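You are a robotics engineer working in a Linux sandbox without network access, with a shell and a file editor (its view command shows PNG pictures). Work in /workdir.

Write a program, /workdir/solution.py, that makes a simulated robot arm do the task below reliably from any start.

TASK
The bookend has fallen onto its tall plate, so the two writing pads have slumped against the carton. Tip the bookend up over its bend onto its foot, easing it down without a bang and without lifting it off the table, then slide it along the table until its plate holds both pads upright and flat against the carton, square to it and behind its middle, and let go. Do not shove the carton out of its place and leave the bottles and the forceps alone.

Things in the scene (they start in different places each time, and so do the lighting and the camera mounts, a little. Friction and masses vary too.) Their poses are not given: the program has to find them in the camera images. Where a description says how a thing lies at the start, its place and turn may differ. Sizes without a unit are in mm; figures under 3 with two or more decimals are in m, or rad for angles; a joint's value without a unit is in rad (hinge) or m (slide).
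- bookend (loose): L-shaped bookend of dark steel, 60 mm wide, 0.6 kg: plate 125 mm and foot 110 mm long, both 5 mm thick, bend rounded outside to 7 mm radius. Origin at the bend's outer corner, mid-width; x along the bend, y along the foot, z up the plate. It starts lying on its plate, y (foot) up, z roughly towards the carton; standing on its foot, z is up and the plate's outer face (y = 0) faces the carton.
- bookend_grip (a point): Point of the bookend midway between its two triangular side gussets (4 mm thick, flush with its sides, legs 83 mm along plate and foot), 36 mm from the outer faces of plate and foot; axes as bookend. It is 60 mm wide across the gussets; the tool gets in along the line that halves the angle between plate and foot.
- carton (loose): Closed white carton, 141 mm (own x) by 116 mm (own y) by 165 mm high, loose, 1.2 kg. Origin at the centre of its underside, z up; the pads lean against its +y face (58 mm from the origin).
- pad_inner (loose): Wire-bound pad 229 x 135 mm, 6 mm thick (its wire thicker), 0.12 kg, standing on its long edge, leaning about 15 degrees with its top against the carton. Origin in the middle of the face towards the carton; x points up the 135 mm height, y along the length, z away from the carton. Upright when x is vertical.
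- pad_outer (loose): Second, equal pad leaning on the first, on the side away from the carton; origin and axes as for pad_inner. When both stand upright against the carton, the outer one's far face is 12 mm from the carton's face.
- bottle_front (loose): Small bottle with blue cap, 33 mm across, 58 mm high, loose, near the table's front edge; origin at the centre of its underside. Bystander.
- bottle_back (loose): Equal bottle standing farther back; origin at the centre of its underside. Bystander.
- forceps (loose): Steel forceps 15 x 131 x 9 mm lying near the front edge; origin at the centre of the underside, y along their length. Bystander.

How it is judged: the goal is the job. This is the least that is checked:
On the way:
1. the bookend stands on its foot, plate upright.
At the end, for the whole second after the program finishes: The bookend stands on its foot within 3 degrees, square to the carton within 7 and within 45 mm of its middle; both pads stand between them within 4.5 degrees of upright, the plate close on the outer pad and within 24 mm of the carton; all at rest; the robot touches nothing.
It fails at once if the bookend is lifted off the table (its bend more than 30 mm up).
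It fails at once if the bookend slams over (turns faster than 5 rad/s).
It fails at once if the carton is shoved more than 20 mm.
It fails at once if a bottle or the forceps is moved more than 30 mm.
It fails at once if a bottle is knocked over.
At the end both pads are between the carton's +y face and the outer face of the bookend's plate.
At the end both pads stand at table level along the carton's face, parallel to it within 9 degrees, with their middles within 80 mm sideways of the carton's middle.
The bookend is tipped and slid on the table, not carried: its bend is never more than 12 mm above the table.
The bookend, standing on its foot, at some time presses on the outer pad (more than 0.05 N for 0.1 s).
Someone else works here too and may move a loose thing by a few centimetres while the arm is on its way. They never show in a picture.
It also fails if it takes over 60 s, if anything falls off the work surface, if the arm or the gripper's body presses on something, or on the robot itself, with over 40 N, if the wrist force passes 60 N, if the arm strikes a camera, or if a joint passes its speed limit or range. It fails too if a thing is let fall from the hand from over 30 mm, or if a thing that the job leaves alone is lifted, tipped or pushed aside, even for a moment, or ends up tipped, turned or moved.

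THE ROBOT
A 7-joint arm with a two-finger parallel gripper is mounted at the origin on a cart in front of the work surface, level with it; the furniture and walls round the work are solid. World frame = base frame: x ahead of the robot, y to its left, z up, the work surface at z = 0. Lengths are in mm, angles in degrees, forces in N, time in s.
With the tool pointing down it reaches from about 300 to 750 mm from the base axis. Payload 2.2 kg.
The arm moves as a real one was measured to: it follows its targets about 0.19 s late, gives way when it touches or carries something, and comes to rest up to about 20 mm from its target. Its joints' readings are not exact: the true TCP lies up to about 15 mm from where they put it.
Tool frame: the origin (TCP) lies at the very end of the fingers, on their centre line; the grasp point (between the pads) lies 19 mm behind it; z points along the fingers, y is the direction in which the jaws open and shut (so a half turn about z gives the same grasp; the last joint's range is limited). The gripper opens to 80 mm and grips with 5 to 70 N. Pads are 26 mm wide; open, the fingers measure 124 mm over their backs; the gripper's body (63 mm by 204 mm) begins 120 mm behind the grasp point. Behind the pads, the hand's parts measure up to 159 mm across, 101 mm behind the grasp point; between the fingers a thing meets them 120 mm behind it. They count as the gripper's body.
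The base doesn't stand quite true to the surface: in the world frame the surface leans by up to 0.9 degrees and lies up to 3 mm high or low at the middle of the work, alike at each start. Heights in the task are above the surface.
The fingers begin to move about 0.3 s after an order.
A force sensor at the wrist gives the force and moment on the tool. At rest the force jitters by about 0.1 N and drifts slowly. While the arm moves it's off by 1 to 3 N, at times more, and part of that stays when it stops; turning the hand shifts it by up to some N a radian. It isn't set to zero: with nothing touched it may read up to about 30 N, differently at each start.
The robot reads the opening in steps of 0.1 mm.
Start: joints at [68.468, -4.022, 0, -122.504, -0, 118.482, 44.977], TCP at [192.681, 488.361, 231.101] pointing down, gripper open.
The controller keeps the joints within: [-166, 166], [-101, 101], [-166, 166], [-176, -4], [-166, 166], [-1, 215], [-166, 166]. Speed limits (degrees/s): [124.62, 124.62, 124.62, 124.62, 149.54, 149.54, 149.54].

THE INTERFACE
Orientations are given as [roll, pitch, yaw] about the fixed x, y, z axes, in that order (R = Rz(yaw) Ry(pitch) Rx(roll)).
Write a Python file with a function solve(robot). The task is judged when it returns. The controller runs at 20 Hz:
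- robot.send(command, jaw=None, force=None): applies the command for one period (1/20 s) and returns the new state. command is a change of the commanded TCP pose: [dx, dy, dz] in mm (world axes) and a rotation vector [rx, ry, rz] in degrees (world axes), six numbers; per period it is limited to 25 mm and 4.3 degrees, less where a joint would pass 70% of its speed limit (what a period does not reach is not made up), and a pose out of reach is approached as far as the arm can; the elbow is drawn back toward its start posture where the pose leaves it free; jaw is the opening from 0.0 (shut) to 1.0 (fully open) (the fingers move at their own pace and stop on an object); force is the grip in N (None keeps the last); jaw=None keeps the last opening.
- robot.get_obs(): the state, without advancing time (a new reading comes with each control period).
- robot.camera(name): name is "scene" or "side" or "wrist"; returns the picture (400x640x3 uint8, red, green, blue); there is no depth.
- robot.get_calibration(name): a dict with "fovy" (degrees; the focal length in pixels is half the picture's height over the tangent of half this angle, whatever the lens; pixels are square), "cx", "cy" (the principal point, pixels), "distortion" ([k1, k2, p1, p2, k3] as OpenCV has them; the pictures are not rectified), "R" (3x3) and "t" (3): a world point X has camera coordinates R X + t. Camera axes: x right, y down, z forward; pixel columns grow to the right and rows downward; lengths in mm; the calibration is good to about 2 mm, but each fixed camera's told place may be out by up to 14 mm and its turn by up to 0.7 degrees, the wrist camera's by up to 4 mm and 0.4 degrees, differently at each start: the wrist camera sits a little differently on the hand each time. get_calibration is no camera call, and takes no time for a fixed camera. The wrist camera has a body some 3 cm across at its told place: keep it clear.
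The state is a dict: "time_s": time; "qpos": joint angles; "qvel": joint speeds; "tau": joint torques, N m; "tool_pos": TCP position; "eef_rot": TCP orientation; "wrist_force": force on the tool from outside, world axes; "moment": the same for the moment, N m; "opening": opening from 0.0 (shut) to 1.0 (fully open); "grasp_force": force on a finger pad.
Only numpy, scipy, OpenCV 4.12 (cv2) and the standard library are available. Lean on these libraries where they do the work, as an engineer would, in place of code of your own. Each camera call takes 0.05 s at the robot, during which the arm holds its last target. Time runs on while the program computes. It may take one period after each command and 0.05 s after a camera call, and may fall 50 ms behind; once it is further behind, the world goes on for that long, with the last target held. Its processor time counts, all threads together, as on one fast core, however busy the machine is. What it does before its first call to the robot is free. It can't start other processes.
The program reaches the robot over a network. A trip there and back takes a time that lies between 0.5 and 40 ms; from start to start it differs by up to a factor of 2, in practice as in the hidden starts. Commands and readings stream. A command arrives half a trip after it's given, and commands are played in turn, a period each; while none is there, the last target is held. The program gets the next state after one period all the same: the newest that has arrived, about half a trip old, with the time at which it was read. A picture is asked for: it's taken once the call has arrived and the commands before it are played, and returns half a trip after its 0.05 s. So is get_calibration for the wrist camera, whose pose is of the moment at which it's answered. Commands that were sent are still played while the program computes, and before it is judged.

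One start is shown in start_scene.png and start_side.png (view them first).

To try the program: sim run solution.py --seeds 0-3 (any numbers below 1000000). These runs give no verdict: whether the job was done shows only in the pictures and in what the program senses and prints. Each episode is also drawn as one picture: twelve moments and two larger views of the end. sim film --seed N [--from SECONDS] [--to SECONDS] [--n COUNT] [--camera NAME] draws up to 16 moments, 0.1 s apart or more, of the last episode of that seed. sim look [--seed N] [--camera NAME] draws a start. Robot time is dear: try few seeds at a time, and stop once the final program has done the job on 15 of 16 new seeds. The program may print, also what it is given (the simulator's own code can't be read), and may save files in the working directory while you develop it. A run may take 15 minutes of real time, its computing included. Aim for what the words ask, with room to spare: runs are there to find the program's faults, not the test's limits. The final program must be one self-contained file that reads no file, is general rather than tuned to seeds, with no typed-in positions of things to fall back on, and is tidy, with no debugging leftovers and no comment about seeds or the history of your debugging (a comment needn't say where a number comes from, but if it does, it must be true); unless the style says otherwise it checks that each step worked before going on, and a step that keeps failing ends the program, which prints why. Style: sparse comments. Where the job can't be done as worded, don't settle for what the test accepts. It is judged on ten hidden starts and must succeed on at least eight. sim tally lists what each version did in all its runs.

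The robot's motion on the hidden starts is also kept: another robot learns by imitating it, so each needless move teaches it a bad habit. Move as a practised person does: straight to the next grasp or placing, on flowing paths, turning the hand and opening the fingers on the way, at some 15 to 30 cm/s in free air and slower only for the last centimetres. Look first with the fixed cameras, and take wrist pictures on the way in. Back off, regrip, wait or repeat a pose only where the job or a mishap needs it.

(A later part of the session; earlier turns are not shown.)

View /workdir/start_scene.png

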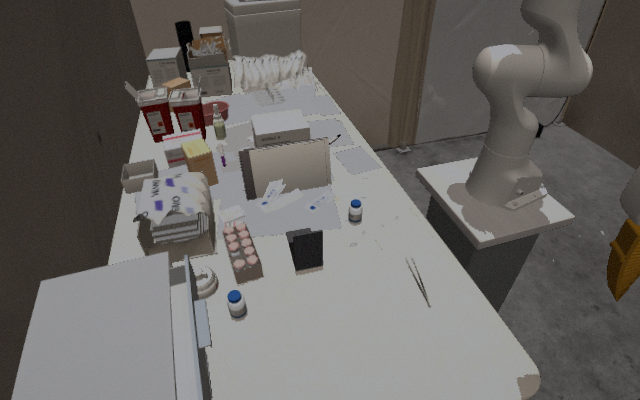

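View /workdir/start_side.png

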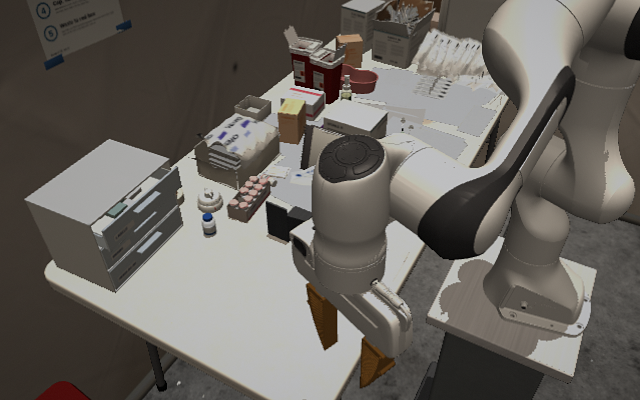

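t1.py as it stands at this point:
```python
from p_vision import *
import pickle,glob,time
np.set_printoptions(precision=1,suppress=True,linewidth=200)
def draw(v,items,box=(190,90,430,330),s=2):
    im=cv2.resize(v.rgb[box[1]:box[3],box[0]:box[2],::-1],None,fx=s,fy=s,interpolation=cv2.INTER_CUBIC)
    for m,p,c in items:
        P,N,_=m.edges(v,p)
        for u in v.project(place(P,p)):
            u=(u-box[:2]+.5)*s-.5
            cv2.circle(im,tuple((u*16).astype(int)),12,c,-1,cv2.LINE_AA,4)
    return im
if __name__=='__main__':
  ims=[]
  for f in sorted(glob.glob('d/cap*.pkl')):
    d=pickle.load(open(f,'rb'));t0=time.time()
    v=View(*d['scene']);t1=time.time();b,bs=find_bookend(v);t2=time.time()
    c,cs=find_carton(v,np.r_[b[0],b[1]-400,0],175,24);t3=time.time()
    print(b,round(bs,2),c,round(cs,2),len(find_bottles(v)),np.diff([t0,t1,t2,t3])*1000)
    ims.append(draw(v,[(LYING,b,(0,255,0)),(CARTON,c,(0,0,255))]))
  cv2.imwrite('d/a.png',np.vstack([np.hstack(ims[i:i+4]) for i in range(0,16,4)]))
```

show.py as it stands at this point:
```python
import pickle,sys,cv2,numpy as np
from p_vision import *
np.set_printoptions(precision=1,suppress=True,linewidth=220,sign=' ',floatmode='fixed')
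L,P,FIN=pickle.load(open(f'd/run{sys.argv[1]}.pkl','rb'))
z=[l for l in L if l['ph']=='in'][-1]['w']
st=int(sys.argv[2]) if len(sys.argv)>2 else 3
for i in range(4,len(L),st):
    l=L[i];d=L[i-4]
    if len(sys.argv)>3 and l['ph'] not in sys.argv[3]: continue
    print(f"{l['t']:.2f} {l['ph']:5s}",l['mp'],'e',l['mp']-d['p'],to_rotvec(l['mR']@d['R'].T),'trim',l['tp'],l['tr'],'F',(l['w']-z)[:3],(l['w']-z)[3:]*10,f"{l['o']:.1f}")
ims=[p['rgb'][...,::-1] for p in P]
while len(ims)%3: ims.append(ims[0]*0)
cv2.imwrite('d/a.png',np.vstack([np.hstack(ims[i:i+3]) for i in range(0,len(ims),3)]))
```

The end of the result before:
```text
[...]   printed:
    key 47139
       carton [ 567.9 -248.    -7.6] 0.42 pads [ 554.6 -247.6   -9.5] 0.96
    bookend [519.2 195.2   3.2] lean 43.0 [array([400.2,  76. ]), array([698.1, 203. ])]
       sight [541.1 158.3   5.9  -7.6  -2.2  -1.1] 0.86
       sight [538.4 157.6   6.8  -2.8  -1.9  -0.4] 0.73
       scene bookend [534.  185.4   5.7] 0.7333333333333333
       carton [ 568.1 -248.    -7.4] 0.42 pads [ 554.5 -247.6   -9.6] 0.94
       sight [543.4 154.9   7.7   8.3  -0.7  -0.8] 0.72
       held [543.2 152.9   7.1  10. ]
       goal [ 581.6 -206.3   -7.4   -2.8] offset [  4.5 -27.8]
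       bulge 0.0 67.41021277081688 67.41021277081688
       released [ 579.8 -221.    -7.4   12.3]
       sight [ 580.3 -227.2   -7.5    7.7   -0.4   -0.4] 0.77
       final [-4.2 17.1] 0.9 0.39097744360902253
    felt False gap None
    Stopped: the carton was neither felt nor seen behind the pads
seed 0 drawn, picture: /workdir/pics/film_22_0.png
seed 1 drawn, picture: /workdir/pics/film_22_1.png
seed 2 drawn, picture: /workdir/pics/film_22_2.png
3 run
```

```bash
cd /workdir; cat > fin.py <<'E'
from t1 import *
import sys
rows=[]
for k in sys.argv[1:]:
    L,P,FIN=pickle.load(open(f'd/run{k}.pkl','rb'))
    w=[p for p in P if p['n']=='wrist'][-1];s=[p for p in P if p['n']=='scene']
    v=View(w['rgb'],dict(fovy=62.787185,cx=w['K'][0,2],cy=w['K'][1,2],distortion=np.zeros(5),R=FIN[-1][2],t=FIN[-1][3]))
    a=draw(v,[(STANDING,FIN[-1][0],(0,255,0)),(CARTON,FIN[-1][1],(0,0,255))],(140,70,500,400),2)
    b=draw(v,[],(140,70,500,400),2)
    c=cv2.resize(s[-1]['rgb'][90:255,230:380,::-1],None,fx=4,fy=4,interpolation=cv2.INTER_CUBIC)
    rows.append(np.hstack([a,b,c]))
cv2.imwrite('d/b.png',np.vstack(rows))
E
python3 fin.py 45383 50476 47139; python3 show.py 47139 2 | cut -c1-170;  python3 show.py 50476 1 push,open | cut -c1-170 | tail -42
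```

View /workdir/d/b.png

```text
0.52 in    [ 192.2  484.6  226.7] e [-0.2  0.4 -0.5] [-0.1  0.0 -0.1] trim [-0.0  0.0  0.0] [ 0.0 -0.0  0.0] F [-0.9 -0.0  0.0] [ 15.3   1.7   0.4] 80.0
0.62 in    [ 196.0  480.9  224.9] e [-1.0  2.6 -2.3] [-0.3  0.1 -0.4] trim [ 0.1 -0.2  0.2] [ 0.0 -0.0  0.0] F [-1.4  1.3 -0.1] [ 16.0   2.2   0.3] 80.0
0.72 in    [ 204.6  471.8  222.8] e [-0.6  4.3 -4.1] [-0.6  0.4 -0.6] trim [ 0.3 -0.9  0.9] [ 0.1 -0.1  0.1] F [-0.6  1.3  0.6] [ 16.5   1.9   0.2] 80.0
0.82 in    [ 218.3  456.5  221.7] e [ 1.3  4.6 -4.6] [-0.9  0.6 -0.7] trim [ 0.4 -2.0  1.9] [ 0.2 -0.1  0.2] F [-0.7  1.1  1.6] [ 16.2   1.8   0.3] 80.0
0.92 in    [ 236.8  436.0  222.0] e [ 4.4  4.5 -3.2] [-1.0  0.8 -0.8] trim [-0.1 -3.1  3.0] [ 0.4 -0.3  0.4] F [-0.2 -0.4  0.1] [ 15.7   1.0   0.3] 80.0
1.02 in    [ 257.1  412.0  222.7] e [ 7.0  3.5 -0.8] [-0.9  0.9 -0.8] trim [-1.3 -4.2  3.6] [ 0.6 -0.4  0.5] F [ 0.4  0.3  1.0] [ 15.0   0.4   0.3] 80.0
1.12 in    [ 276.0  386.5  222.6] e [ 8.2  1.2  1.2] [-0.7  0.8 -0.9] trim [-3.1 -4.9  3.7] [ 0.8 -0.6  0.7] F [ 0.8  0.2  1.0] [ 14.2   0.3   0.2] 80.0
1.22 in    [ 292.6  361.2  220.9] e [ 7.0 -1.2  2.2] [-0.4  0.8 -0.8] trim [-5.0 -5.0  3.3] [ 0.9 -0.8  0.9] F [-1.1 -1.4  0.6] [ 13.5   0.6   0.2] 80.0
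1.32 in    [ 307.6  336.7  217.5] e [ 4.3 -2.6  1.9] [-0.1  0.7 -0.6] trim [-6.5 -4.6  2.8] [ 1.0 -0.9  1.0] F [-0.9 -1.9 -0.4] [ 12.8   1.2   0.2] 80.0
1.42 in    [ 322.9  312.9  212.9] e [ 1.7 -3.6  0.9] [-0.0  0.5 -0.4] trim [-7.4 -3.9  2.4] [ 1.0 -1.1  1.1] F [ 0.7 -1.3 -2.7] [ 12.4   1.4   0.3] 80.0
1.52 in    [ 339.5  288.9  207.6] e [ 0.4 -4.9 -0.1] [-0.1  0.2 -0.1] trim [-7.7 -3.0  2.2] [ 1.0 -1.2  1.2] F [ 1.0  0.7 -1.2] [ 11.8   1.5   0.3] 80.0
1.62 in    [ 357.0  264.7  202.0] e [-0.1 -6.5 -0.9] [-0.3 -0.1  0.2] trim [-7.8 -1.7  2.3] [ 1.0 -1.2  1.2] F [ 0.8  0.0 -0.8] [ 10.5   1.3   0.2] 80.0
1.72 in    [ 373.5  242.6  196.4] e [-1.7 -6.4 -0.9] [-0.2 -0.1  0.4] trim [-7.7 -0.1  2.5] [ 1.1 -1.2  1.2] F [ 0.1 -1.1 -1.4] [ 9.6  1.4  0.4] 80.0
1.82 in    [ 388.6  222.7  191.1] e [-4.7 -4.4  0.2] [ 0.2  0.0  0.4] trim [-7.1  1.3  2.7] [ 1.1 -1.1  1.1] F [ 0.9  0.9 -1.0] [ 8.4  1.3  0.1] 80.0
1.92 in    [ 402.2  204.3  186.6] e [-8.2 -2.7  2.6] [ 0.8  0.2  0.4] trim [-5.7  2.2  2.6] [ 1.0 -1.2  1.0] F [-1.2 -0.8  2.1] [ 7.6  1.1  0.0] 80.0
2.02 in    [ 414.0  186.9  180.1] e [-12.1  -2.2   3.3] [ 1.5  0.3  0.3] trim [-3.6  2.8  1.9] [ 0.9 -1.2  0.9] F [-1.6  0.7  0.1] [ 5.9  1.4  0.3] 80.0
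2.12 in    [ 425.7  172.8  172.7] e [-14.7  -0.7   3.3] [ 2.4  0.3  0.1] trim [-1.3  3.1  1.3] [ 0.5 -1.3  0.9] F [-0.4  0.1 -0.8] [ 4.8  2.1  0.4] 80.0
2.22 in    [ 439.8  161.3  164.6] e [-13.6   1.4   3.0] [ 3.1 -0.0 -0.4] trim [ 1.0  3.2  0.8] [ 0.1 -1.3  0.9] F [-0.0  0.3 -0.9] [ 3.7  1.3  0.1] 80.0
2.38 in    [ 458.4  146.6  152.8] e [-6.8 -1.7 -0.7] [ 5.0 -0.3 -0.1] trim [ 3.3  2.8  0.3] [-0.3 -1.3  1.0] F [-1.4 -0.8 -0.7] [ 2.8  2.4  0.8] 80.0
2.48 in    [ 470.5  138.5  146.8] e [-5.5 -0.2  1.8] [ 3.3 -0.7 -0.5] trim [ 5.5  2.1 -0.5] [-0.7 -1.3  1.1] F [-1.0 -1.2 -0.4] [ 1.2  1.8 -0.0] 80.0
2.58 in    [ 481.6  136.0  143.5] e [-4.1  5.0  7.4] [ 2.2 -1.0 -0.5] trim [ 7.1  1.4 -1.7] [-1.0 -1.2  1.2] F [-0.6  0.4  1.6] [ 2.8  2.0  0.4] 80.0
2.67 in    [ 493.1  131.5  137.4] e [-1.2  6.1 10.6] [ 1.0 -1.4 -0.3] trim [ 7.8  0.2 -3.5] [-1.3 -1.0  1.3] F [-0.8  0.2  0.1] [ 2.5  1.4 -0.1] 80.0
2.77 in    [ 502.1  126.3  126.0] e [ 0.4  4.3  9.0] [-0.3 -1.4 -0.1] trim [ 7.9 -1.0 -5.6] [-1.5 -0.7  1.4] F [ 0.2  1.2 -0.4] [ 2.0  1.0 -0.1] 80.0
2.93 in    [ 509.9  119.7  100.9] e [ 2.2 -1.2 -6.1] [-1.3 -0.8  0.6] trim [ 7.8 -1.4 -6.7] [-1.2 -0.5  1.3] F [-0.4  0.6 -0.8] [ 0.1  0.9 -0.0] 80.0
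3.03 in    [ 512.8  117.6   87.7] e [ 0.4 -4.1 -9.3] [-2.1 -0.2  0.8] trim [ 8.1 -0.8 -6.3] [-0.8 -0.4  1.3] F [-0.2 -0.2  0.2] [ 0.6  1.3  0.6] 80.0
3.13 in    [ 518.6  116.6   78.3] e [-1.8 -1.1 -8.0] [-2.3  0.1  0.7] trim [ 8.2  0.0 -4.1] [-0.5 -0.3  1.2] F [ 0.0  0.0  0.2] [ 0.8  0.6  0.3] 80.0
3.23 in    [ 525.5  114.8   70.8] e [-1.7  0.1 -5.4] [-2.2  0.2  0.7] trim [ 8.6  0.2 -2.3] [-0.1 -0.4  1.0] F [ 0.1 -1.4 -0.4] [ 0.8  0.5  0.2] 80.0
3.33 in    [ 532.7  112.5   64.4] e [-0.4  0.3 -2.6] [-1.9  0.2  0.6] trim [ 9.0  0.1 -1.2] [ 0.3 -0.4  0.9] F [ 0.6 -0.5  0.2] [ 0.8  0.3 -0.1] 80.0
3.49 in    [ 542.1  108.7   54.3] e [ 3.7 -1.2 -4.6] [-1.2  0.1  0.5] trim [ 8.9  0.1 -0.8] [ 0.6 -0.4  0.8] F [-0.2 -0.1 -0.0] [ 0.3 -0.2 -0.3] 80.0
3.59 in    [ 544.7  107.4   48.6] e [ 2.6 -0.6 -4.7] [-0.9  0.2  0.3] trim [ 8.6  0.1 -0.5] [ 0.9 -0.5  0.8] F [ 0.3 -0.9  0.1] [-0.4 -0.1  0.0] 80.0
3.69 in    [ 545.4  109.8   44.9] e [ 2.1  0.0 -3.3] [-0.3  0.2  0.2] trim [ 8.2  0.4  0.1] [ 1.0 -0.5  0.7] F [-0.1 -0.9  0.4] [-0.4  0.1 -0.1] 80.0
3.79 in    [ 544.9  115.2   42.7] e [ 1.6  2.5 -1.4] [ 0.5  0.4  0.1] trim [ 7.7  0.2  0.8] [ 1.0 -0.6  0.7] F [-0.5  0.1  0.1] [ 0.1  0.1  0.2] 80.0
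3.89 in    [ 544.5  120.6   40.8] e [ 1.4  4.5  0.8] [ 1.1  0.5  0.0] trim [ 7.3 -0.5  1.0] [ 0.9 -0.7  0.7] F [-0.3  0.4  0.3] [ 0.1  0.3  0.4] 80.0
3.99 in    [ 545.0  124.0   38.1] e [ 2.1  4.7  2.0] [ 1.3  0.4 -0.0] trim [ 6.9 -1.7  0.7] [ 0.7 -0.7  0.7] F [ 0.3  0.5 -0.1] [ 0.1  0.1  0.2] 80.0
4.09 in    [ 545.5  125.9   34.7] e [ 3.0  3.4  2.1] [ 1.2  0.2  0.0] trim [ 6.4 -2.7  0.2] [ 0.4 -0.8  0.7] F [ 0.3 -0.4 -0.0] [ 0.0  0.0  0.2] 80.0
4.19 in    [ 546.0  127.2   31.0] e [ 3.7  1.8  1.6] [ 1.1  0.1  0.1] trim [ 5.6 -3.4 -0.3] [ 0.2 -0.8  0.7] F [-0.5  0.2  0.5] [-0.2  0.1  0.2] 80.0
4.29 in    [ 546.4  128.7   27.5] e [ 4.4  0.7  1.0] [ 0.9 -0.1  0.2] trim [ 4.7 -3.8 -0.7] [-0.0 -0.8  0.7] F [ 0.3  0.2 -0.2] [-0.1 -0.0  0.1] 80.0
4.39 in    [ 546.1  130.6   24.2] e [ 4.4  0.3  0.3] [ 0.7 -0.2  0.3] trim [ 3.6 -3.9 -0.9] [-0.2 -0.8  0.6] F [-0.6 -0.3  0.0] [ 0.0 -0.1  0.0] 80.0
4.49 close [ 545.3  132.8   21.0] e [ 3.9  0.4 -0.7] [ 0.5 -0.3  0.4] trim [ 2.6 -4.0 -0.9] [-0.3 -0.8  0.5] F [-0.6  0.6  0.4] [-0.0 -0.0  0.0] 80.0
4.59 close [ 544.1  134.6   18.1] e [ 2.9  0.2 -1.5] [ 0.4 -0.4  0.6] trim [ 1.7 -4.1 -0.6] [-0.4 -0.7  0.5] F [-0.2  0.2  0.0] [ 0.2  0.0  0.2] 78.3
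4.81 close [ 542.7  134.8   15.2] e [ 1.6  0.1 -4.1] [ 0.3 -0.4  0.8] trim [ 1.7 -4.1 -0.6] [-0.4 -0.7  0.5] F [ 1.0  0.9  0.6] [ 3.6 -0.9 -1.9] 58.7
4.91 close [ 542.8  134.8   15.2] e [ 1.7  0.1 -4.1] [ 0.4 -0.5  0.8] trim [ 1.7 -4.1 -0.6] [-0.4 -0.7  0.5] F [-0.5 -0.2  1.4] [ 1.9  1.6  0.9] 57.6
5.01 tip   [ 542.9  134.7   15.2] e [ 1.7  0.0 -4.1] [ 0.4 -0.5  0.9] trim [ 0.0 -4.2  3.2] [-0.8 -0.2 -0.4] F [-0.5 -0.2  1.5] [ 1.9  2.3  0.9] 57.6
5.11 tip   [ 543.0  134.7   15.2] e [ 1.8 -0.0 -4.1] [ 0.4 -0.5  0.9] trim [-0.0 -4.1  3.1] [-0.8 -0.2 -0.4] F [-0.8 -0.4  1.5] [ 3.0  2.7  1.8] 57.6
5.21 tip   [ 543.4  134.6   15.1] e [ 0.6 -0.3 -0.1] [ 0.0 -0.0  0.2] trim [-0.1 -4.1  2.9] [-0.8 -0.2 -0.4] F [-1.3 -0.8  1.9] [ 5.3  2.6  2.9] 57.6
5.31 tip   [ 543.9  134.7   15.3] e [ 1.1 -0.4 -0.2] [ 0.2 -0.0  0.3] trim [-0.2 -4.0  2.9] [-0.8 -0.2 -0.5] F [-1.5 -0.3  1.9] [ 6.8  3.1  3.1] 57.6
5.41 tip   [ 544.4  135.2   15.9] e [ 1.7 -0.5 -0.1] [ 0.3  0.0  0.4] trim [-0.5 -3.9  2.8] [-0.9 -0.2 -0.5] F [-1.9  0.1  2.4] [ 6.6  3.0  3.0] 57.6
5.51 tip   [ 544.9  135.7   16.7] e [ 2.3 -0.6  0.2] [ 0.5  0.1  0.3] trim [-1.0 -3.8  2.9] [-0.9 -0.2 -0.6] F [-2.4 -0.5  2.4] [ 7.4  3.0  2.8] 57.6
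5.61 tip   [ 545.1  136.5   17.8] e [ 2.6 -0.8  0.6] [ 0.6  0.1  0.3] trim [-1.5 -3.6  2.9] [-1.0 -0.2 -0.7] F [-1.4 -0.1  3.0] [ 8.6  2.1  2.3] 57.6
5.71 tip   [ 545.4  137.5   19.1] e [ 3.0 -0.8  1.1] [ 0.5  0.2  0.3] trim [-2.2 -3.4  3.1] [-1.1 -0.3 -0.7] F [ 0.2 -1.1  3.2] [ 8.6  1.5  1.6] 57.6
5.81 tip   [ 545.6  138.9   20.7] e [ 3.4 -0.7  1.9] [ 0.2  0.2  0.2] trim [-2.9 -3.3  3.3] [-1.2 -0.3 -0.8] F [-0.1 -0.7  2.2] [ 8.5  0.1  0.6] 57.6
5.91 tip   [ 545.9  140.6   22.3] e [ 3.9 -0.5  2.7] [-0.1  0.1  0.2] trim [-3.8 -3.1  3.4] [-1.3 -0.3 -0.8] F [ 0.4 -2.8  3.8] [ 6.6 -0.9  0.0] 57.6
6.01 tip   [ 545.8  142.9   23.9] e [ 4.0  0.3  3.5] [-0.4  0.0  0.1] trim [-4.7 -3.0  3.7] [-1.2 -0.4 -0.9] F [ 0.4 -1.5  2.7] [ 7.4 -2.5 -0.8] 57.6
6.11 tip   [ 544.9  145.9   25.5] e [ 3.3  1.5  4.3] [-0.5  0.0  0.1] trim [-5.7 -3.1  3.9] [-1.1 -0.4 -0.9] F [ 0.8 -0.9  3.1] [ 8.9 -3.6 -1.0] 57.6
6.21 tip   [ 543.4  148.7   27.0] e [ 2.1  2.4  5.1] [-0.6  0.1  0.2] trim [-6.4 -3.6  4.2] [-1.0 -0.4 -0.9] F [ 0.9 -0.1  2.6] [10.5 -4.4 -0.9] 57.6
6.31 tip   [ 541.5  151.3   28.3] e [ 0.4  2.9  5.8] [-0.6  0.1  0.2] trim [-6.8 -4.2  4.3] [-0.9 -0.4 -0.9] F [ 1.2  0.6  2.5] [12.2 -4.7 -0.5] 57.6
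6.41 tip   [ 539.4  153.5   29.5] e [-1.3  3.1  6.5] [-0.5  0.2  0.2] trim [-6.8 -4.9  4.4] [-0.8 -0.4 -1.0] F [ 0.8 -0.1  2.9] [13.9 -4.3 -0.1] 57.6
6.51 tip   [ 538.0  155.9   30.5] e [-2.4  3.2  7.1] [-0.2 -0.1  0.1] trim [-6.4 -5.6  4.7] [-0.7 -0.5 -1.0] F [ 1.7  0.1  1.3] [13.6 -3.1  0.1] 57.6
6.61 tip   [ 534.4  157.9   31.3] e [-5.7  3.0  7.6] [ 0.3 -0.3  0.1] trim [-5.7 -6.4  4.6] [-0.7 -0.4 -1.0] F [ 1.0 -0.4  0.8] [14.7 -1.3  0.6] 57.6
6.71 tip   [ 529.6  159.2   31.8] e [-10.3   2.2   8.1] [ 0.8 -0.1  0.1] trim [-4.0 -7.1  4.4] [-0.8 -0.4 -1.1] F [ 1.6  0.8  0.8] [16.0 -0.2  0.7] 57.6
6.81 tip   [ 527.3  160.5   32.3] e [-12.3   1.3   8.6] [ 1.2  0.1  0.0] trim [-1.6 -7.5  4.1] [-0.9 -0.4 -1.1] F [ 1.5  1.2  2.7] [18.1 -0.5  0.6] 57.6
6.91 tip   [ 527.3  162.4   32.7] e [-12.0   1.2   9.2] [ 1.5  0.4 -0.1] trim [ 0.8 -7.7  4.2] [-1.2 -0.4 -1.1] F [-1.6  1.3  4.1] [18.8  2.4 -0.2] 57.6
7.01 tip   [ 528.0  164.0   33.1] e [-11.0   0.9   9.8] [ 1.6  0.7 -0.3] trim [ 3.1 -8.0  4.5] [-1.5 -0.5 -1.0] F [-0.8  1.1  3.8] [18.2  3.1 -0.8] 57.6
7.11 tip   [ 529.4  165.3   33.3] e [-9.4  0.3 10.4] [ 1.5  0.8 -0.5] trim [ 5.5 -8.1  4.9] [-1.8 -0.6 -1.0] F [-0.8  1.5  5.1] [17.8  3.3 -1.2] 57.6
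7.21 tip   [ 531.3  166.3   33.4] e [-7.3 -0.4 10.9] [ 1.2  0.8 -0.6] trim [ 7.7 -8.2  5.6] [-2.1 -0.8 -0.9] F [-1.2  1.4  5.0] [17.1  3.2 -1.5] 57.6
7.31 tip   [ 533.2  167.1   33.4] e [-5.2 -1.0 11.3] [ 0.9  0.7 -0.6] trim [ 9.3 -8.0  6.3] [-2.3 -0.9 -0.8] F [-1.5  1.1  5.4] [16.5  3.1 -1.8] 57.6
7.41 tip   [ 535.0  168.0   33.3] e [-3.2 -1.5 11.6] [ 0.6  0.5 -0.7] trim [10.4 -7.7  7.0] [-2.5 -1.1 -0.6] F [-1.8  0.7  5.0] [15.8  2.9 -2.2] 57.6
7.51 tip   [ 536.4  168.8   33.1] e [-1.7 -1.7 11.9] [ 0.3  0.4 -0.6] trim [11.1 -7.4  7.8] [-2.6 -1.2 -0.5] F [-1.0  1.0  4.7] [15.1  3.0 -2.4] 57.6
7.61 tip   [ 537.5  169.6   33.0] e [-0.5 -1.8 12.1] [-0.0  0.2 -0.6] trim [11.4 -7.0  8.4] [-2.6 -1.2 -0.4] F [-1.4  0.8  6.3] [14.5  3.1 -2.8] 57.6
7.71 tip   [ 538.3  170.3   32.9] e [ 0.4 -1.8 12.3] [-0.3  0.1 -0.5] trim [11.5 -6.5  9.3] [-2.6 -1.3 -0.3] F [-2.2  0.7  5.0] [13.8  3.1 -3.3] 57.6
7.87 goal  [ 539.9  170.7   33.0] e [ 2.1 -1.7 12.6] [-0.7 -0.1 -0.5] trim [11.2 -6.1 10.1] [-2.5 -1.3 -0.2] F [-2.6 -0.2  5.7] [16.2  3.3 -3.2] 57.6
8.03 slide [ 541.1  171.0   33.1] e [ 3.2 -1.6 12.7] [-0.4 -0.2 -0.5] trim [10.5 -5.7 10.8] [-2.5 -1.2 -0.1] F [-1.6 -0.4  4.4] [20.1  3.3 -2.3] 57.6
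8.12 slide [ 541.1  170.9   33.1] e [ 3.3 -1.7 12.7] [-0.4 -0.2 -0.5] trim [ 9.7 -5.3 11.3] [-2.4 -1.2  0.0] F [-1.4  0.8  3.8] [23.4  3.5 -1.8] 57.6
8.22 slide [ 541.4  170.2   33.2] e [  2.9   0.5  12.8] [-0.5 -0.2 -0.4] trim [ 8.9 -5.0 11.6] [-2.3 -1.2  0.1] F [-1.1  1.4  1.0] [30.6  2.6 -0.0] 57.6
8.32 slide [ 542.5  166.5   33.3] e [  2.5   3.7  12.9] [-0.6 -0.2 -0.2] trim [ 8.2 -5.3 11.3] [-2.2 -1.1  0.2] F [-1.0  2.3  0.5] [ 32.3   2.8   0.1] 57.6
8.43 slide [ 545.1  157.6   33.3] e [  2.6   5.4  12.9] [-0.8 -0.3 -0.3] trim [ 7.7 -6.3 10.9] [-2.0 -1.1  0.2] F [-0.3  1.9  1.8] [30.4  3.7 -0.3] 57.6
8.53 slide [ 549.5  141.9   33.4] e [  3.5   4.3  13.0] [-1.0 -0.5 -0.5] trim [ 7.0 -7.6 10.8] [-1.9 -1.0  0.3] F [-0.0  2.0  3.6] [27.2  6.1 -1.0] 57.5
8.62 slide [ 555.1  121.2   33.5] e [  4.9   1.7  13.2] [-1.3 -0.7 -0.7] trim [ 6.1 -8.5 11.1] [-1.7 -0.9  0.4] F [-0.6  1.8  3.4] [24.7  6.0 -0.9] 57.5
8.72 slide [ 560.7   99.4   33.7] e [ 6.2 -1.7 13.4] [-1.3 -0.8 -0.8] trim [ 4.8 -8.7 11.5] [-1.4 -0.7  0.5] F [ 1.7  1.2  2.6] [24.5  5.4 -0.7] 57.5
8.82 slide [ 565.1   78.5   33.7] e [ 6.2 -4.0 13.4] [-1.2 -0.7 -0.8] trim [ 3.3 -8.1 11.8] [-1.2 -0.6  0.7] F [-0.9  0.5  3.8] [24.3  4.6 -0.4] 57.5
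8.93 slide [ 568.1   59.4   33.7] e [ 4.9 -4.5 13.4] [-1.0 -0.6 -0.8] trim [ 1.9 -7.1 12.2] [-0.9 -0.5  0.9] F [-0.8  1.7  3.2] [23.7  4.2 -0.5] 57.5
9.03 slide [ 570.4   41.9   33.7] e [ 3.0 -3.5 13.4] [-0.9 -0.5 -0.6] trim [ 0.8 -6.1 12.4] [-0.7 -0.3  1.0] F [-1.2  0.5  2.8] [23.8  2.7 -0.5] 57.5
9.12 slide [ 573.1   25.1   33.8] e [ 1.7 -1.6 13.5] [-0.7 -0.5 -0.4] trim [ 0.2 -5.3 12.6] [-0.6 -0.3  1.1] F [-0.0  0.6  2.8] [24.0  2.2 -0.6] 57.5
9.22 slide [ 576.3    8.0   33.9] e [ 0.9 -0.1 13.6] [-0.6 -0.5 -0.3] trim [-0.1 -5.0 12.7] [-0.4 -0.2  1.2] F [ 0.5  1.7  0.7] [24.0  1.5 -0.5] 57.5
9.32 slide [579.8 -10.1  34.0] e [  0.6   0.4  13.7] [-0.4 -0.5 -0.2] trim [-0.3 -5.1 12.5] [-0.3 -0.1  1.3] F [ 0.5  1.9  2.4] [24.1  0.5 -0.4] 57.5
9.43 slide [583.2 -29.2  34.1] e [  0.6   0.0  13.8] [-0.3 -0.5 -0.1] trim [-0.5 -5.1 12.6] [-0.2  0.0  1.3] F [ 0.1  2.2  3.2] [23.7 -0.2 -0.4] 57.5
9.53 slide [586.2 -48.4  34.2] e [ 0.5 -0.6 13.9] [-0.2 -0.4 -0.1] trim [-0.6 -5.1 12.7] [-0.2  0.1  1.3] F [-0.5  0.2  1.2] [23.1 -0.6 -0.1] 57.5
9.62 slide [588.6 -66.1  34.4] e [ 0.5 -1.6 14.0] [-0.1 -0.4 -0.1] trim [-0.7 -4.9 12.6] [-0.2  0.2  1.3] F [-0.6 -0.0  2.9] [22.4 -0.9 -0.0] 57.5
9.72 slide [590.4 -81.1  34.5] e [ 0.5 -1.8 14.2] [-0.0 -0.3 -0.1] trim [-0.9 -4.5 12.6] [-0.2  0.3  1.4] F [ 0.4 -0.0  2.7] [21.7 -0.9  0.0] 57.5
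9.82 slide [591.6 -93.5  34.6] e [ 0.6 -1.1 14.3] [-0.1 -0.3 -0.1] trim [-1.0 -4.1 12.8] [-0.2  0.3  1.4] F [ 0.3  0.2  2.4] [21.6 -0.9 -0.2] 57.5
9.93 slide [ 592.6 -103.7   34.7] e [  0.9   0.3  14.4] [-0.1 -0.2 -0.1] trim [-1.1 -3.9 12.9] [-0.1  0.4  1.4] F [-0.9  0.5  3.5] [21.4 -1.1 -0.1] 57.5
10.03 slide [ 593.2 -112.7   34.8] e [  1.3   1.6  14.5] [-0.2 -0.2  0.0] trim [-1.4 -4.1 13.2] [-0.1  0.4  1.4] F [-0.5  2.5  4.1] [21.7 -1.3  0.2] 57.5
10.12 push  [ 593.2 -121.1   34.9] e [  1.6   2.3  14.5] [-0.2 -0.2  0.1] trim [-1.7 -4.5 13.6] [-0.1  0.5  1.4] F [ 0.2  1.0  3.2] [22.1 -1.6  0.4] 57.5
10.22 push  [ 592.7 -129.0   34.9] e [  1.7   2.4  14.6] [-0.2 -0.1  0.1] trim [-2.1 -5.1 13.9] [-0.0  0.5  1.4] F [-0.1  0.9  3.1] [22.4 -1.7  0.5] 57.5
10.32 push  [ 591.7 -136.3   35.0] e [  1.5   1.1  14.6] [-0.1 -0.1  0.1] trim [-2.5 -5.5 14.1] [-0.0  0.5  1.4] F [ 0.6  0.8  2.3] [22.5 -1.9  0.7] 57.5
10.43 push  [ 590.5 -142.9   35.0] e [  1.1   0.7  14.7] [-0.1 -0.1  0.1] trim [-2.8 -5.8 14.2] [ 0.0  0.6  1.4] F [-0.3  1.1  2.7] [22.4 -1.9  0.7] 57.5
10.53 push  [ 589.4 -148.7   35.0] e [  0.6   0.4  14.7] [-0.1 -0.0  0.1] trim [-3.1 -5.9 14.3] [ 0.0  0.6  1.3] F [ 0.1  1.6  2.4] [22.7 -1.8  0.7] 57.5
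10.62 push  [ 588.3 -153.6   35.1] e [  0.2   0.3  14.7] [-0.0 -0.0  0.0] trim [-3.2 -6.0 14.3] [ 0.0  0.6  1.3] F [ 0.2  1.4  2.1] [22.9 -1.9  0.6] 57.5
10.72 push  [ 587.5 -157.8   35.1] e [-0.1  0.3 14.8] [-0.0  0.0  0.0] trim [-3.2 -6.1 14.3] [ 0.1  0.6  1.3] F [ 0.1  1.9  2.4] [23.1 -1.8  0.6] 57.5
10.82 push  [ 586.8 -161.4   35.1] e [-0.2  0.3 14.8] [-0.0  0.0  0.0] trim [-3.2 -6.2 14.3] [ 0.1  0.6  1.3] F [-0.1  1.0  2.4] [23.1 -1.7  0.5] 57.5
10.93 push  [ 586.3 -164.7   35.1] e [-0.3  0.2 14.8] [-0.0  0.0  0.0] trim [-3.1 -6.2 14.4] [ 0.1  0.6  1.3] F [ 0.1  1.0  2.7] [23.4 -1.8  0.3] 57.5
11.03 push  [ 585.9 -167.8   35.2] e [-0.3  0.0 14.8] [-0.1  0.0  0.0] trim [-3.1 -6.3 14.5] [ 0.1  0.6  1.3] F [-0.2  1.3  2.6] [23.5 -1.5  0.4] 57.5
11.12 push  [ 585.6 -170.5   35.2] e [-0.4 -0.3 14.8] [-0.1  0.0  0.0] trim [-3.0 -6.3 14.6] [ 0.1  0.5  1.3] F [-0.2  1.5  2.4] [23.9 -1.7  0.4] 57.5
11.22 push  [ 585.3 -173.0   35.2] e [-0.4 -0.6 14.9] [-0.1  0.0  0.0] trim [-2.9 -6.2 14.6] [ 0.1  0.5  1.3] F [ 0.1  1.1  2.2] [24.2 -1.7  0.4] 57.5
11.32 push  [ 585.2 -174.6   35.2] e [-0.2 -0.4 14.9] [-0.1 -0.0  0.0] trim [-2.8 -6.0 14.6] [ 0.1  0.5  1.3] F [-0.4  1.8  2.1] [25.5 -1.6 -0.2] 57.5
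11.43 push  [ 585.1 -175.6   35.2] e [-0.1  0.5 14.9] [-0.0 -0.0  0.0] trim [-2.8 -6.0 14.6] [ 0.1  0.5  1.3] F [-0.1  2.2  2.2] [25.6 -1.5 -0.0] 57.5
11.53 push  [ 585.1 -176.6   35.2] e [  0.1   1.2  14.9] [-0.0 -0.0  0.1] trim [-2.8 -6.1 14.6] [ 0.1  0.5  1.3] F [-0.0  2.1  1.7] [25.8 -1.7 -0.0] 57.5
11.62 push  [ 584.9 -178.3   35.3] e [  0.2   1.3  14.9] [-0.0 -0.0  0.1] trim [-2.8 -6.4 14.5] [ 0.1  0.5  1.3] F [ 0.4  2.3  1.7] [25.7 -1.6 -0.1] 57.5
11.72 push  [ 584.7 -180.6   35.3] e [  0.2   0.8  14.9] [-0.0 -0.0  0.1] trim [-2.8 -6.7 14.4] [ 0.1  0.5  1.2] F [ 0.1  2.3  2.5] [25.5 -1.7  0.1] 57.5
11.82 push  [ 584.4 -183.2   35.3] e [  0.1   0.0  14.9] [-0.0 -0.0  0.1] trim [-2.9 -6.9 14.4] [ 0.1  0.5  1.2] F [-0.0  1.6  2.4] [25.2 -1.8  0.1] 57.5
11.93 push  [ 584.2 -185.5   35.3] e [ 0.1 -0.6 15.0] [-0.0  0.0  0.0] trim [-2.9 -6.8 14.5] [ 0.1  0.5  1.2] F [ 0.1  1.8  2.4] [24.9 -1.8  0.1] 57.5
12.03 push  [ 583.9 -187.4   35.3] e [ 0.1 -0.7 15.0] [-0.0  0.0  0.0] trim [-2.9 -6.7 14.5] [ 0.1  0.5  1.2] F [ 0.1  1.8  2.0] [24.9 -1.7  0.2] 57.5
12.12 push  [ 583.7 -189.0   35.4] e [ 0.1 -0.4 15.0] [-0.0  0.0  0.0] trim [-3.0 -6.5 14.5] [ 0.1  0.5  1.2] F [ 0.3  1.9  1.7] [24.9 -1.9  0.4] 57.5
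12.22 push  [ 583.5 -190.3   35.4] e [ 0.2 -0.0 15.0] [ 0.0  0.0  0.1] trim [-3.0 -6.5 14.4] [ 0.1  0.5  1.2] F [ 0.6  1.6  2.0] [25.0 -1.9  0.2] 57.5
12.32 push  [ 583.3 -191.9   35.4] e [  0.2   0.2  15.0] [ 0.0  0.1  0.1] trim [-3.0 -6.5 14.3] [ 0.1  0.5  1.2] F [ 0.2  2.0  2.2] [24.9 -1.8  0.3] 57.5
12.43 push  [ 583.1 -193.7   35.4] e [  0.2   0.2  15.1] [-0.0  0.1  0.1] trim [-3.1 -6.5 14.3] [ 0.1  0.5  1.2] F [ 0.0  2.3  2.2] [24.8 -1.9  0.4] 57.5
12.53 push  [ 582.8 -195.7   35.4] e [  0.2   0.0  15.1] [-0.0  0.1  0.1] trim [-3.1 -6.6 14.3] [ 0.1  0.5  1.2] F [ 0.3  1.4  2.1] [24.7 -1.9  0.3] 57.5
12.62 push  [ 582.5 -197.7   35.4] e [ 0.1 -0.3 15.1] [-0.0  0.1  0.1] trim [-3.2 -6.6 14.3] [ 0.1  0.5  1.1] F [-0.1  1.4  2.4] [24.5 -1.9  0.4] 57.5
12.72 push  [ 582.3 -199.6   35.5] e [ 0.1 -0.4 15.1] [-0.0  0.1  0.0] trim [-3.2 -6.5 14.3] [ 0.1  0.5  1.1] F [ 0.6  1.5  2.6] [24.5 -1.9  0.5] 57.5
12.82 push  [ 582.0 -201.4   35.5] e [ 0.0 -0.4 15.1] [-0.0  0.1  0.0] trim [-3.2 -6.4 14.4] [ 0.1  0.5  1.1] F [ 0.0  2.1  2.6] [24.4 -1.9  0.4] 57.5
12.93 push  [ 581.8 -203.1   35.5] e [ 0.0 -0.3 15.1] [-0.0  0.1  0.0] trim [-3.2 -6.3 14.5] [ 0.1  0.5  1.1] F [-0.2  1.8  2.2] [24.5 -1.9  0.5] 57.5
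13.03 open  [ 581.5 -204.7   35.5] e [ 0.0 -0.1 15.2] [ 0.0  0.1  0.0] trim [-3.5 -6.3  2.7] [ 0.2  0.4  1.1] F [ 0.0  1.5  2.0] [25.0 -2.2  0.8] 57.5
13.12 open  [ 581.4 -205.2   35.5] e [  0.1   1.2  15.2] [ 0.1  0.1  0.0] trim [-3.4 -5.8  3.4] [ 0.2  0.4  1.1] F [ 0.8  0.5  0.0] [26.4 -3.5  1.9] 57.5
13.22 open  [ 581.4 -205.1   35.5] e [-0.4 -2.0  0.0] [ 0.1 -0.0 -0.0] trim [-3.0 -5.6  3.4] [ 0.2  0.4  1.1] F [ 0.3  0.2  0.2] [25.1 -2.8  1.2] 57.5
13.32 open  [ 581.4 -205.1   35.5] e [-0.3 -2.0  0.0] [ 0.2 -0.0  0.0] trim [-2.7 -5.5  3.5] [ 0.2  0.4  1.1] F [-0.0  0.0  0.5] [24.2 -1.9  0.3] 57.5
13.43 open  [ 581.1 -204.9   35.0] e [-0.7 -1.8 -0.4] [ 0.2  0.0  0.0] trim [-2.6 -5.5  3.6] [ 0.2  0.4  1.1] F [-0.1 -0.1  0.1] [26.6 -0.6  0.5] 63.0
13.53 open  [ 580.8 -204.6   34.4] e [-1.0 -1.4 -1.1] [ 0.3  0.1  0.0] trim [-2.6 -5.5  3.6] [ 0.2  0.4  1.1] F [-0.1  0.2  0.0] [26.5 -0.4  0.2] 72.4
13.62 out   [ 580.7 -204.3   34.0] e [-1.0 -1.2 -1.5] [ 0.4  0.1  0.1] trim [-2.5 -5.4  3.8] [ 0.1  0.4  1.1] F [-0.2  0.0  0.2] [26.6 -0.3  0.4] 78.9
13.72 out   [ 580.8 -204.1   33.9] e [-0.9 -1.0 -1.6] [ 0.4  0.1  0.1] trim [-2.2 -5.1  4.1] [ 0.0  0.4  1.1] F [-0.3 -0.1 -0.4] [26.5 -0.3  0.2] 79.9
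13.82 out   [ 581.5 -202.9   34.4] e [-0.3 -0.2 -1.4] [ 0.5  0.0  0.1] trim [-2.0 -4.9  4.5] [-0.0  0.3  1.0] F [-0.3 -0.7 -0.5] [26.6 -0.3  0.0] 80.0
13.93 out   [ 583.5 -200.6   36.9] e [ 1.4 -0.4 -1.4] [ 0.2 -0.1  0.4] trim [-2.1 -4.9  4.8] [-0.1  0.3  1.0] F [-0.2  0.4 -0.1] [26.7 -0.1  0.1] 80.0
14.03 out   [ 586.7 -197.5   42.1] e [ 4.0 -1.7 -1.1] [-0.3 -0.2  0.8] trim [-2.6 -4.7  5.2] [-0.2  0.4  0.9] F [-0.5 -0.3 -0.6] [26.2 -0.3  0.4] 80.0
14.12 out   [ 589.2 -192.6   49.3] e [ 5.8 -2.6 -1.2] [-0.6 -0.3  0.9] trim [-3.6 -4.2  5.4] [-0.1  0.4  0.7] F [ 0.5  0.1 -0.6] [26.0 -0.2  0.3] 80.0
14.22 out   [ 590.7 -186.5   58.8] e [ 6.6 -2.7 -1.3] [-0.7 -0.4  0.8] trim [-5.1 -3.6  5.7] [ 0.1  0.5  0.6] F [-0.8 -0.1 -0.8] [25.8 -0.2  0.5] 80.0
14.32 out   [ 590.9 -180.2   71.2] e [ 6.0 -2.5 -0.7] [-0.7 -0.4  0.6] trim [-6.7 -3.0  6.0] [ 0.2  0.6  0.4] F [ 0.9  0.7 -1.3] [25.2 -0.1  0.3] 80.0
14.43 out   [ 590.4 -174.3   86.1] e [ 4.8 -2.3  0.5] [-0.6 -0.3  0.3] trim [-8.0 -2.4  6.1] [ 0.3  0.6  0.3] F [ 0.5 -0.6  0.1] [ 24.6   0.1   0.3] 80.0
14.53 out   [ 589.5 -169.5  102.4] e [ 3.3 -2.1  1.9] [-0.5 -0.2  0.1] trim [-9.1 -1.9  5.9] [ 0.5  0.7  0.2] F [-1.5 -0.3 -1.0] [23.8 -0.0  0.3] 80.0
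14.62 out   [ 588.5 -165.9  119.0] e [ 1.8 -2.1  3.0] [-0.4 -0.1 -0.1] trim [-9.8 -1.4  5.4] [ 0.5  0.7  0.2] F [-0.8  0.6  0.8] [ 23.0   0.1   0.3] 80.0
14.72 out   [ 587.4 -163.4  134.3] e [ 0.3 -2.1  3.4] [-0.3 -0.1 -0.2] trim [-10.1  -0.9   4.7] [ 0.6  0.8  0.3] F [-0.4  0.5  1.2] [ 22.3   0.1   0.2] 80.0
14.82 out   [ 586.0 -161.7  147.0] e [-1.4 -2.0  2.9] [-0.2 -0.0 -0.2] trim [-10.1  -0.4   3.9] [ 0.7  0.8  0.3] F [-0.5  0.1  0.5] [ 21.6   0.2   0.3] 80.0
14.93 out   [ 584.8 -160.5  156.3] e [-2.7 -1.6  2.1] [-0.1 -0.0 -0.2] trim [-9.7  0.1  3.2] [ 0.7  0.8  0.4] F [-1.5  0.2  0.9] [ 21.1   0.4   0.2] 80.0
15.03 out   [ 584.2 -159.6  161.3] e [-3.3 -1.1  1.5] [-0.1 -0.0 -0.1] trim [-9.0  0.5  2.7] [ 0.7  0.8  0.4] F [-0.8 -0.6  0.8] [ 20.9   0.5   0.2] 80.0
10.71 push  [508.8 -27.4  33.0] e [ 0.3  0.6  7.6] [ 0.1 -0.1  0.2] trim [-0.9 -8.3  7.7] [-0.1 -0.7  0.3] F [-0.5  3.1  1.7] [ 26.6   0.8   0.8] 57.5
10.76 push  [509.0 -28.7  33.0] e [ 0.4  0.1  7.6] [ 0.1 -0.1  0.1] trim [-1.0 -8.3  7.6] [-0.1 -0.7  0.3] F [-0.8  3.5  0.9] [ 26.5   0.7   0.8] 57.5
10.81 push  [509.2 -30.1  33.0] e [ 0.5 -0.3  7.6] [ 0.1 -0.1  0.1] trim [-1.0 -8.4  7.6] [-0.1 -0.7  0.2] F [-0.8  3.5  1.2] [ 26.5   0.7   0.8] 57.5
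10.86 push  [509.5 -31.4  33.0] e [ 0.5 -0.7  7.6] [ 0.0 -0.1  0.1] trim [-1.1 -8.3  7.5] [-0.1 -0.7  0.2] F [-0.5  3.6  1.7] [ 26.5   0.6   0.9] 57.5
10.91 push  [509.6 -32.5  33.0] e [ 0.6 -1.0  7.6] [ 0.0 -0.1  0.1] trim [-1.1 -8.2  7.4] [-0.1 -0.7  0.2] F [-0.1  3.4  1.6] [ 26.3   0.7   1.0] 57.5
10.96 push  [509.8 -33.6  33.0] e [ 0.6 -1.2  7.6] [-0.0 -0.1  0.1] trim [-1.2 -8.1  7.4] [-0.1 -0.7  0.2] F [-0.4  3.4  2.0] [ 26.0   0.4   1.0] 57.5
11.01 push  [509.9 -34.5  33.0] e [ 0.6 -1.2  7.6] [-0.0 -0.1  0.0] trim [-1.3 -8.0  7.4] [-0.1 -0.7  0.2] F [-0.6  3.0  1.4] [ 26.0   0.5   0.9] 57.5
11.06 push  [510.1 -35.2  33.0] e [ 0.5 -1.1  7.6] [-0.0 -0.1  0.0] trim [-1.3 -7.8  7.4] [-0.1 -0.7  0.2] F [-0.8  3.3  1.8] [ 25.8   0.4   0.8] 57.5
11.11 push  [510.2 -35.9  33.0] e [ 0.5 -0.8  7.6] [-0.0 -0.1  0.0] trim [-1.4 -7.7  7.3] [-0.1 -0.7  0.2] F [-0.5  3.3  1.7] [ 25.8   0.5   0.8] 57.5
11.16 push  [510.3 -36.5  33.0] e [ 0.4 -0.5  7.6] [-0.1 -0.1  0.0] trim [-1.5 -7.6  7.3] [-0.1 -0.7  0.2] F [-0.3  3.2  1.2] [ 25.8   0.4   0.9] 57.5
11.21 push  [510.4 -37.1  33.0] e [ 0.4 -0.2  7.6] [-0.1 -0.1  0.0] trim [-1.5 -7.5  7.3] [-0.1 -0.7  0.2] F [-0.5  3.2  1.9] [ 26.0   0.4   0.9] 57.5
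11.26 push  [510.5 -37.7  33.0] e [ 0.3 -0.0  7.6] [-0.1 -0.1  0.0] trim [-1.6 -7.5  7.2] [-0.1 -0.7  0.2] F [-0.3  3.4  1.8] [ 25.9   0.4   0.8] 57.5
11.31 push  [510.6 -38.5  33.0] e [ 0.3  0.1  7.6] [-0.1 -0.1  0.0] trim [-1.6 -7.5  7.2] [-0.1 -0.7  0.2] F [-0.6  3.6  1.7] [ 25.8   0.4   0.8] 57.5
11.36 push  [510.7 -39.3  33.1] e [ 0.3  0.2  7.6] [-0.1 -0.1  0.0] trim [-1.6 -7.5  7.2] [-0.0 -0.7  0.2] F [-0.2  3.5  1.7] [ 25.9   0.3   0.8] 57.5
11.41 push  [510.9 -40.2  33.1] e [ 0.3  0.2  7.7] [-0.1 -0.1  0.0] trim [-1.7 -7.5  7.2] [-0.0 -0.6  0.2] F [-0.1  3.3  1.1] [ 25.7   0.3   0.8] 57.5
11.46 push  [511.0 -41.2  33.1] e [ 0.3  0.1  7.7] [-0.1 -0.1  0.0] trim [-1.7 -7.6  7.1] [-0.0 -0.6  0.2] F [-0.3  3.2  1.7] [ 25.8   0.4   0.7] 57.5
11.51 push  [511.2 -42.2  33.1] e [ 0.3 -0.0  7.7] [-0.1 -0.1 -0.0] trim [-1.7 -7.6  7.1] [-0.0 -0.6  0.2] F [-0.2  2.9  1.4] [ 25.6   0.2   0.8] 57.5
11.56 push  [511.3 -43.2  33.1] e [ 0.3 -0.2  7.7] [-0.1 -0.1 -0.0] trim [-1.8 -7.6  7.0] [-0.0 -0.6  0.2] F [-0.4  3.1  1.8] [ 25.5   0.2   0.7] 57.5
11.61 push  [511.5 -44.3  33.1] e [ 0.3 -0.3  7.7] [-0.1 -0.0 -0.0] trim [-1.8 -7.5  7.0] [-0.0 -0.6  0.2] F [-0.9  3.2  1.7] [ 25.4   0.2   0.9] 57.5
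11.66 push  [511.6 -45.3  33.1] e [ 0.3 -0.5  7.7] [-0.1 -0.0 -0.0] trim [-1.8 -7.5  7.0] [-0.0 -0.6  0.2] F [-0.6  2.8  1.8] [ 25.2   0.1   0.8] 57.5
11.71 push  [511.8 -46.2  33.1] e [ 0.3 -0.5  7.7] [-0.1 -0.0 -0.0] trim [-1.9 -7.5  6.9] [ 0.0 -0.6  0.2] F [-0.4  2.8  1.6] [ 25.1   0.2   0.8] 57.5
11.76 push  [511.9 -47.1  33.1] e [ 0.3 -0.6  7.7] [-0.1 -0.0 -0.0] trim [-1.9 -7.4  6.9] [ 0.0 -0.6  0.2] F [-0.1  3.1  1.9] [ 25.2   0.1   0.8] 57.5
11.81 push  [512.0 -48.0  33.1] e [ 0.2 -0.5  7.7] [-0.0 -0.0 -0.0] trim [-1.9 -7.3  6.9] [ 0.0 -0.6  0.2] F [-0.6  3.2  1.7] [ 25.1   0.1   0.9] 57.5
11.86 push  [512.2 -48.8  33.1] e [ 0.2 -0.4  7.7] [-0.0 -0.0 -0.0] trim [-1.9 -7.3  6.9] [ 0.0 -0.6  0.2] F [-0.8  3.4  2.0] [ 25.7   0.3   0.8] 57.5
11.91 push  [512.3 -49.4  33.1] e [ 0.1 -0.1  7.7] [-0.0 -0.0 -0.0] trim [-2.0 -7.2  6.9] [ 0.0 -0.6  0.2] F [-0.9  4.0  2.4] [ 25.0   0.2   0.3] 57.5
11.96 push  [512.3 -49.8  33.1] e [ 0.1  0.3  7.7] [-0.0 -0.0 -0.0] trim [-2.0 -7.2  6.9] [ 0.0 -0.6  0.2] F [-0.6  3.7  2.2] [ 25.2   0.3   0.5] 57.5
12.01 push  [512.4 -50.2  33.1] e [-0.0  0.8  7.7] [ 0.0 -0.0  0.0] trim [-2.0 -7.2  7.0] [ 0.0 -0.6  0.2] F [-0.6  3.8  2.0] [ 25.8   0.6   0.3] 57.5
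12.06 push  [512.4 -50.4  33.0] e [-0.1  1.5  7.6] [ 0.0 -0.0  0.0] trim [-2.0 -7.3  7.0] [ 0.0 -0.6  0.2] F [-1.3  5.0  2.6] [25.7  1.0 -0.4] 57.5
12.11 push  [512.4 -50.5  33.0] e [-0.3  2.3  7.6] [ 0.1 -0.0  0.1] trim [-2.0 -7.5  7.1] [ 0.0 -0.6  0.2] F [-1.5  4.9  2.3] [26.1  1.1 -0.4] 57.5
12.16 open  [512.4 -50.6  33.0] e [-0.4  3.1  7.6] [ 0.1 -0.0  0.1] trim [-3.1 -6.9  3.0] [-0.0 -0.6  0.1] F [-1.5  5.6  2.5] [26.5  1.3 -0.7] 57.5
12.21 open  [512.4 -50.6  33.0] e [-0.6  4.0  7.6] [ 0.1 -0.0  0.2] trim [-3.4 -6.0  3.4] [-0.0 -0.6  0.1] F [-1.4  5.7  2.2] [ 27.4   0.9   0.2] 57.5
12.26 open  [512.4 -50.5  33.0] e [-0.7  5.0  7.6] [ 0.2 -0.0  0.2] trim [-3.6 -5.1  3.8] [-0.0 -0.6  0.1] F [ 0.6  2.5 -0.1] [27.1 -1.0  3.1] 57.5
12.31 open  [512.4 -50.4  33.0] e [-0.9  5.9  7.6] [ 0.3 -0.0  0.2] trim [-3.7 -4.3  4.0] [-0.0 -0.6  0.1] F [ 0.6  2.0  0.2] [25.5 -0.9  2.7] 57.5
12.36 open  [512.4 -50.3  33.0] e [-0.0  0.1 -0.1] [ 0.3 -0.0  0.1] trim [-3.7 -3.8  4.0] [-0.0 -0.6  0.1] F [ 0.7  1.6  0.2] [24.8 -1.0  2.6] 57.5
12.41 open  [512.4 -50.2  33.0] e [-0.0  0.3 -0.1] [ 0.3 -0.0  0.0] trim [-3.6 -3.5  4.1] [-0.0 -0.6  0.1] F [ 0.3  1.0  0.7] [23.5 -1.0  2.1] 57.5
12.46 open  [512.3 -50.1  32.9] e [-0.1  0.4 -0.1] [ 0.4 -0.0  0.0] trim [-3.5 -3.2  4.2] [-0.0 -0.6  0.1] F [ 0.2  0.9  0.8] [22.8 -0.8  1.8] 57.5
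12.51 open  [512.3 -50.0  32.9] e [-0.1  0.5 -0.1] [ 0.4 -0.0 -0.0] trim [-3.5 -2.9  4.4] [-0.0 -0.6  0.1] F [ 0.2  0.9  1.2] [22.1 -0.8  1.4] 57.5
12.56 open  [512.1 -49.9  32.9] e [-0.3  0.6 -0.2] [ 0.5 -0.0 -0.0] trim [-3.4 -2.7  4.6] [-0.0 -0.6  0.1] F [ 0.9  0.7  0.8] [ 23.7   0.2   2.7] 58.9
12.61 open  [512.0 -49.7  32.7] e [-0.4  0.8 -0.3] [ 0.5  0.0 -0.0] trim [-3.4 -2.6  4.8] [-0.0 -0.6  0.1] F [-0.1  1.1  0.8] [ 24.8   1.5   0.5] 62.3
12.66 open  [511.7 -49.3  32.5] e [-0.7  1.2 -0.6] [ 0.6  0.0 -0.0] trim [-3.4 -2.6  4.8] [-0.0 -0.6  0.1] F [-0.3  1.0  0.8] [ 25.3   1.7   0.4] 66.7
12.71 open  [511.5 -48.9  32.2] e [-0.9  1.6 -0.8] [ 0.7  0.1  0.0] trim [-3.4 -2.6  4.8] [-0.0 -0.6  0.1] F [-0.2  0.9  1.0] [ 25.5   1.6   0.5] 71.5
12.76 open  [511.3 -48.4  32.0] e [-1.1  2.1 -1.0] [ 0.7  0.1  0.0] trim [-3.4 -2.6  4.8] [-0.0 -0.6  0.1] F [-0.5  1.1  0.9] [ 25.4   1.7   0.5] 76.3
```

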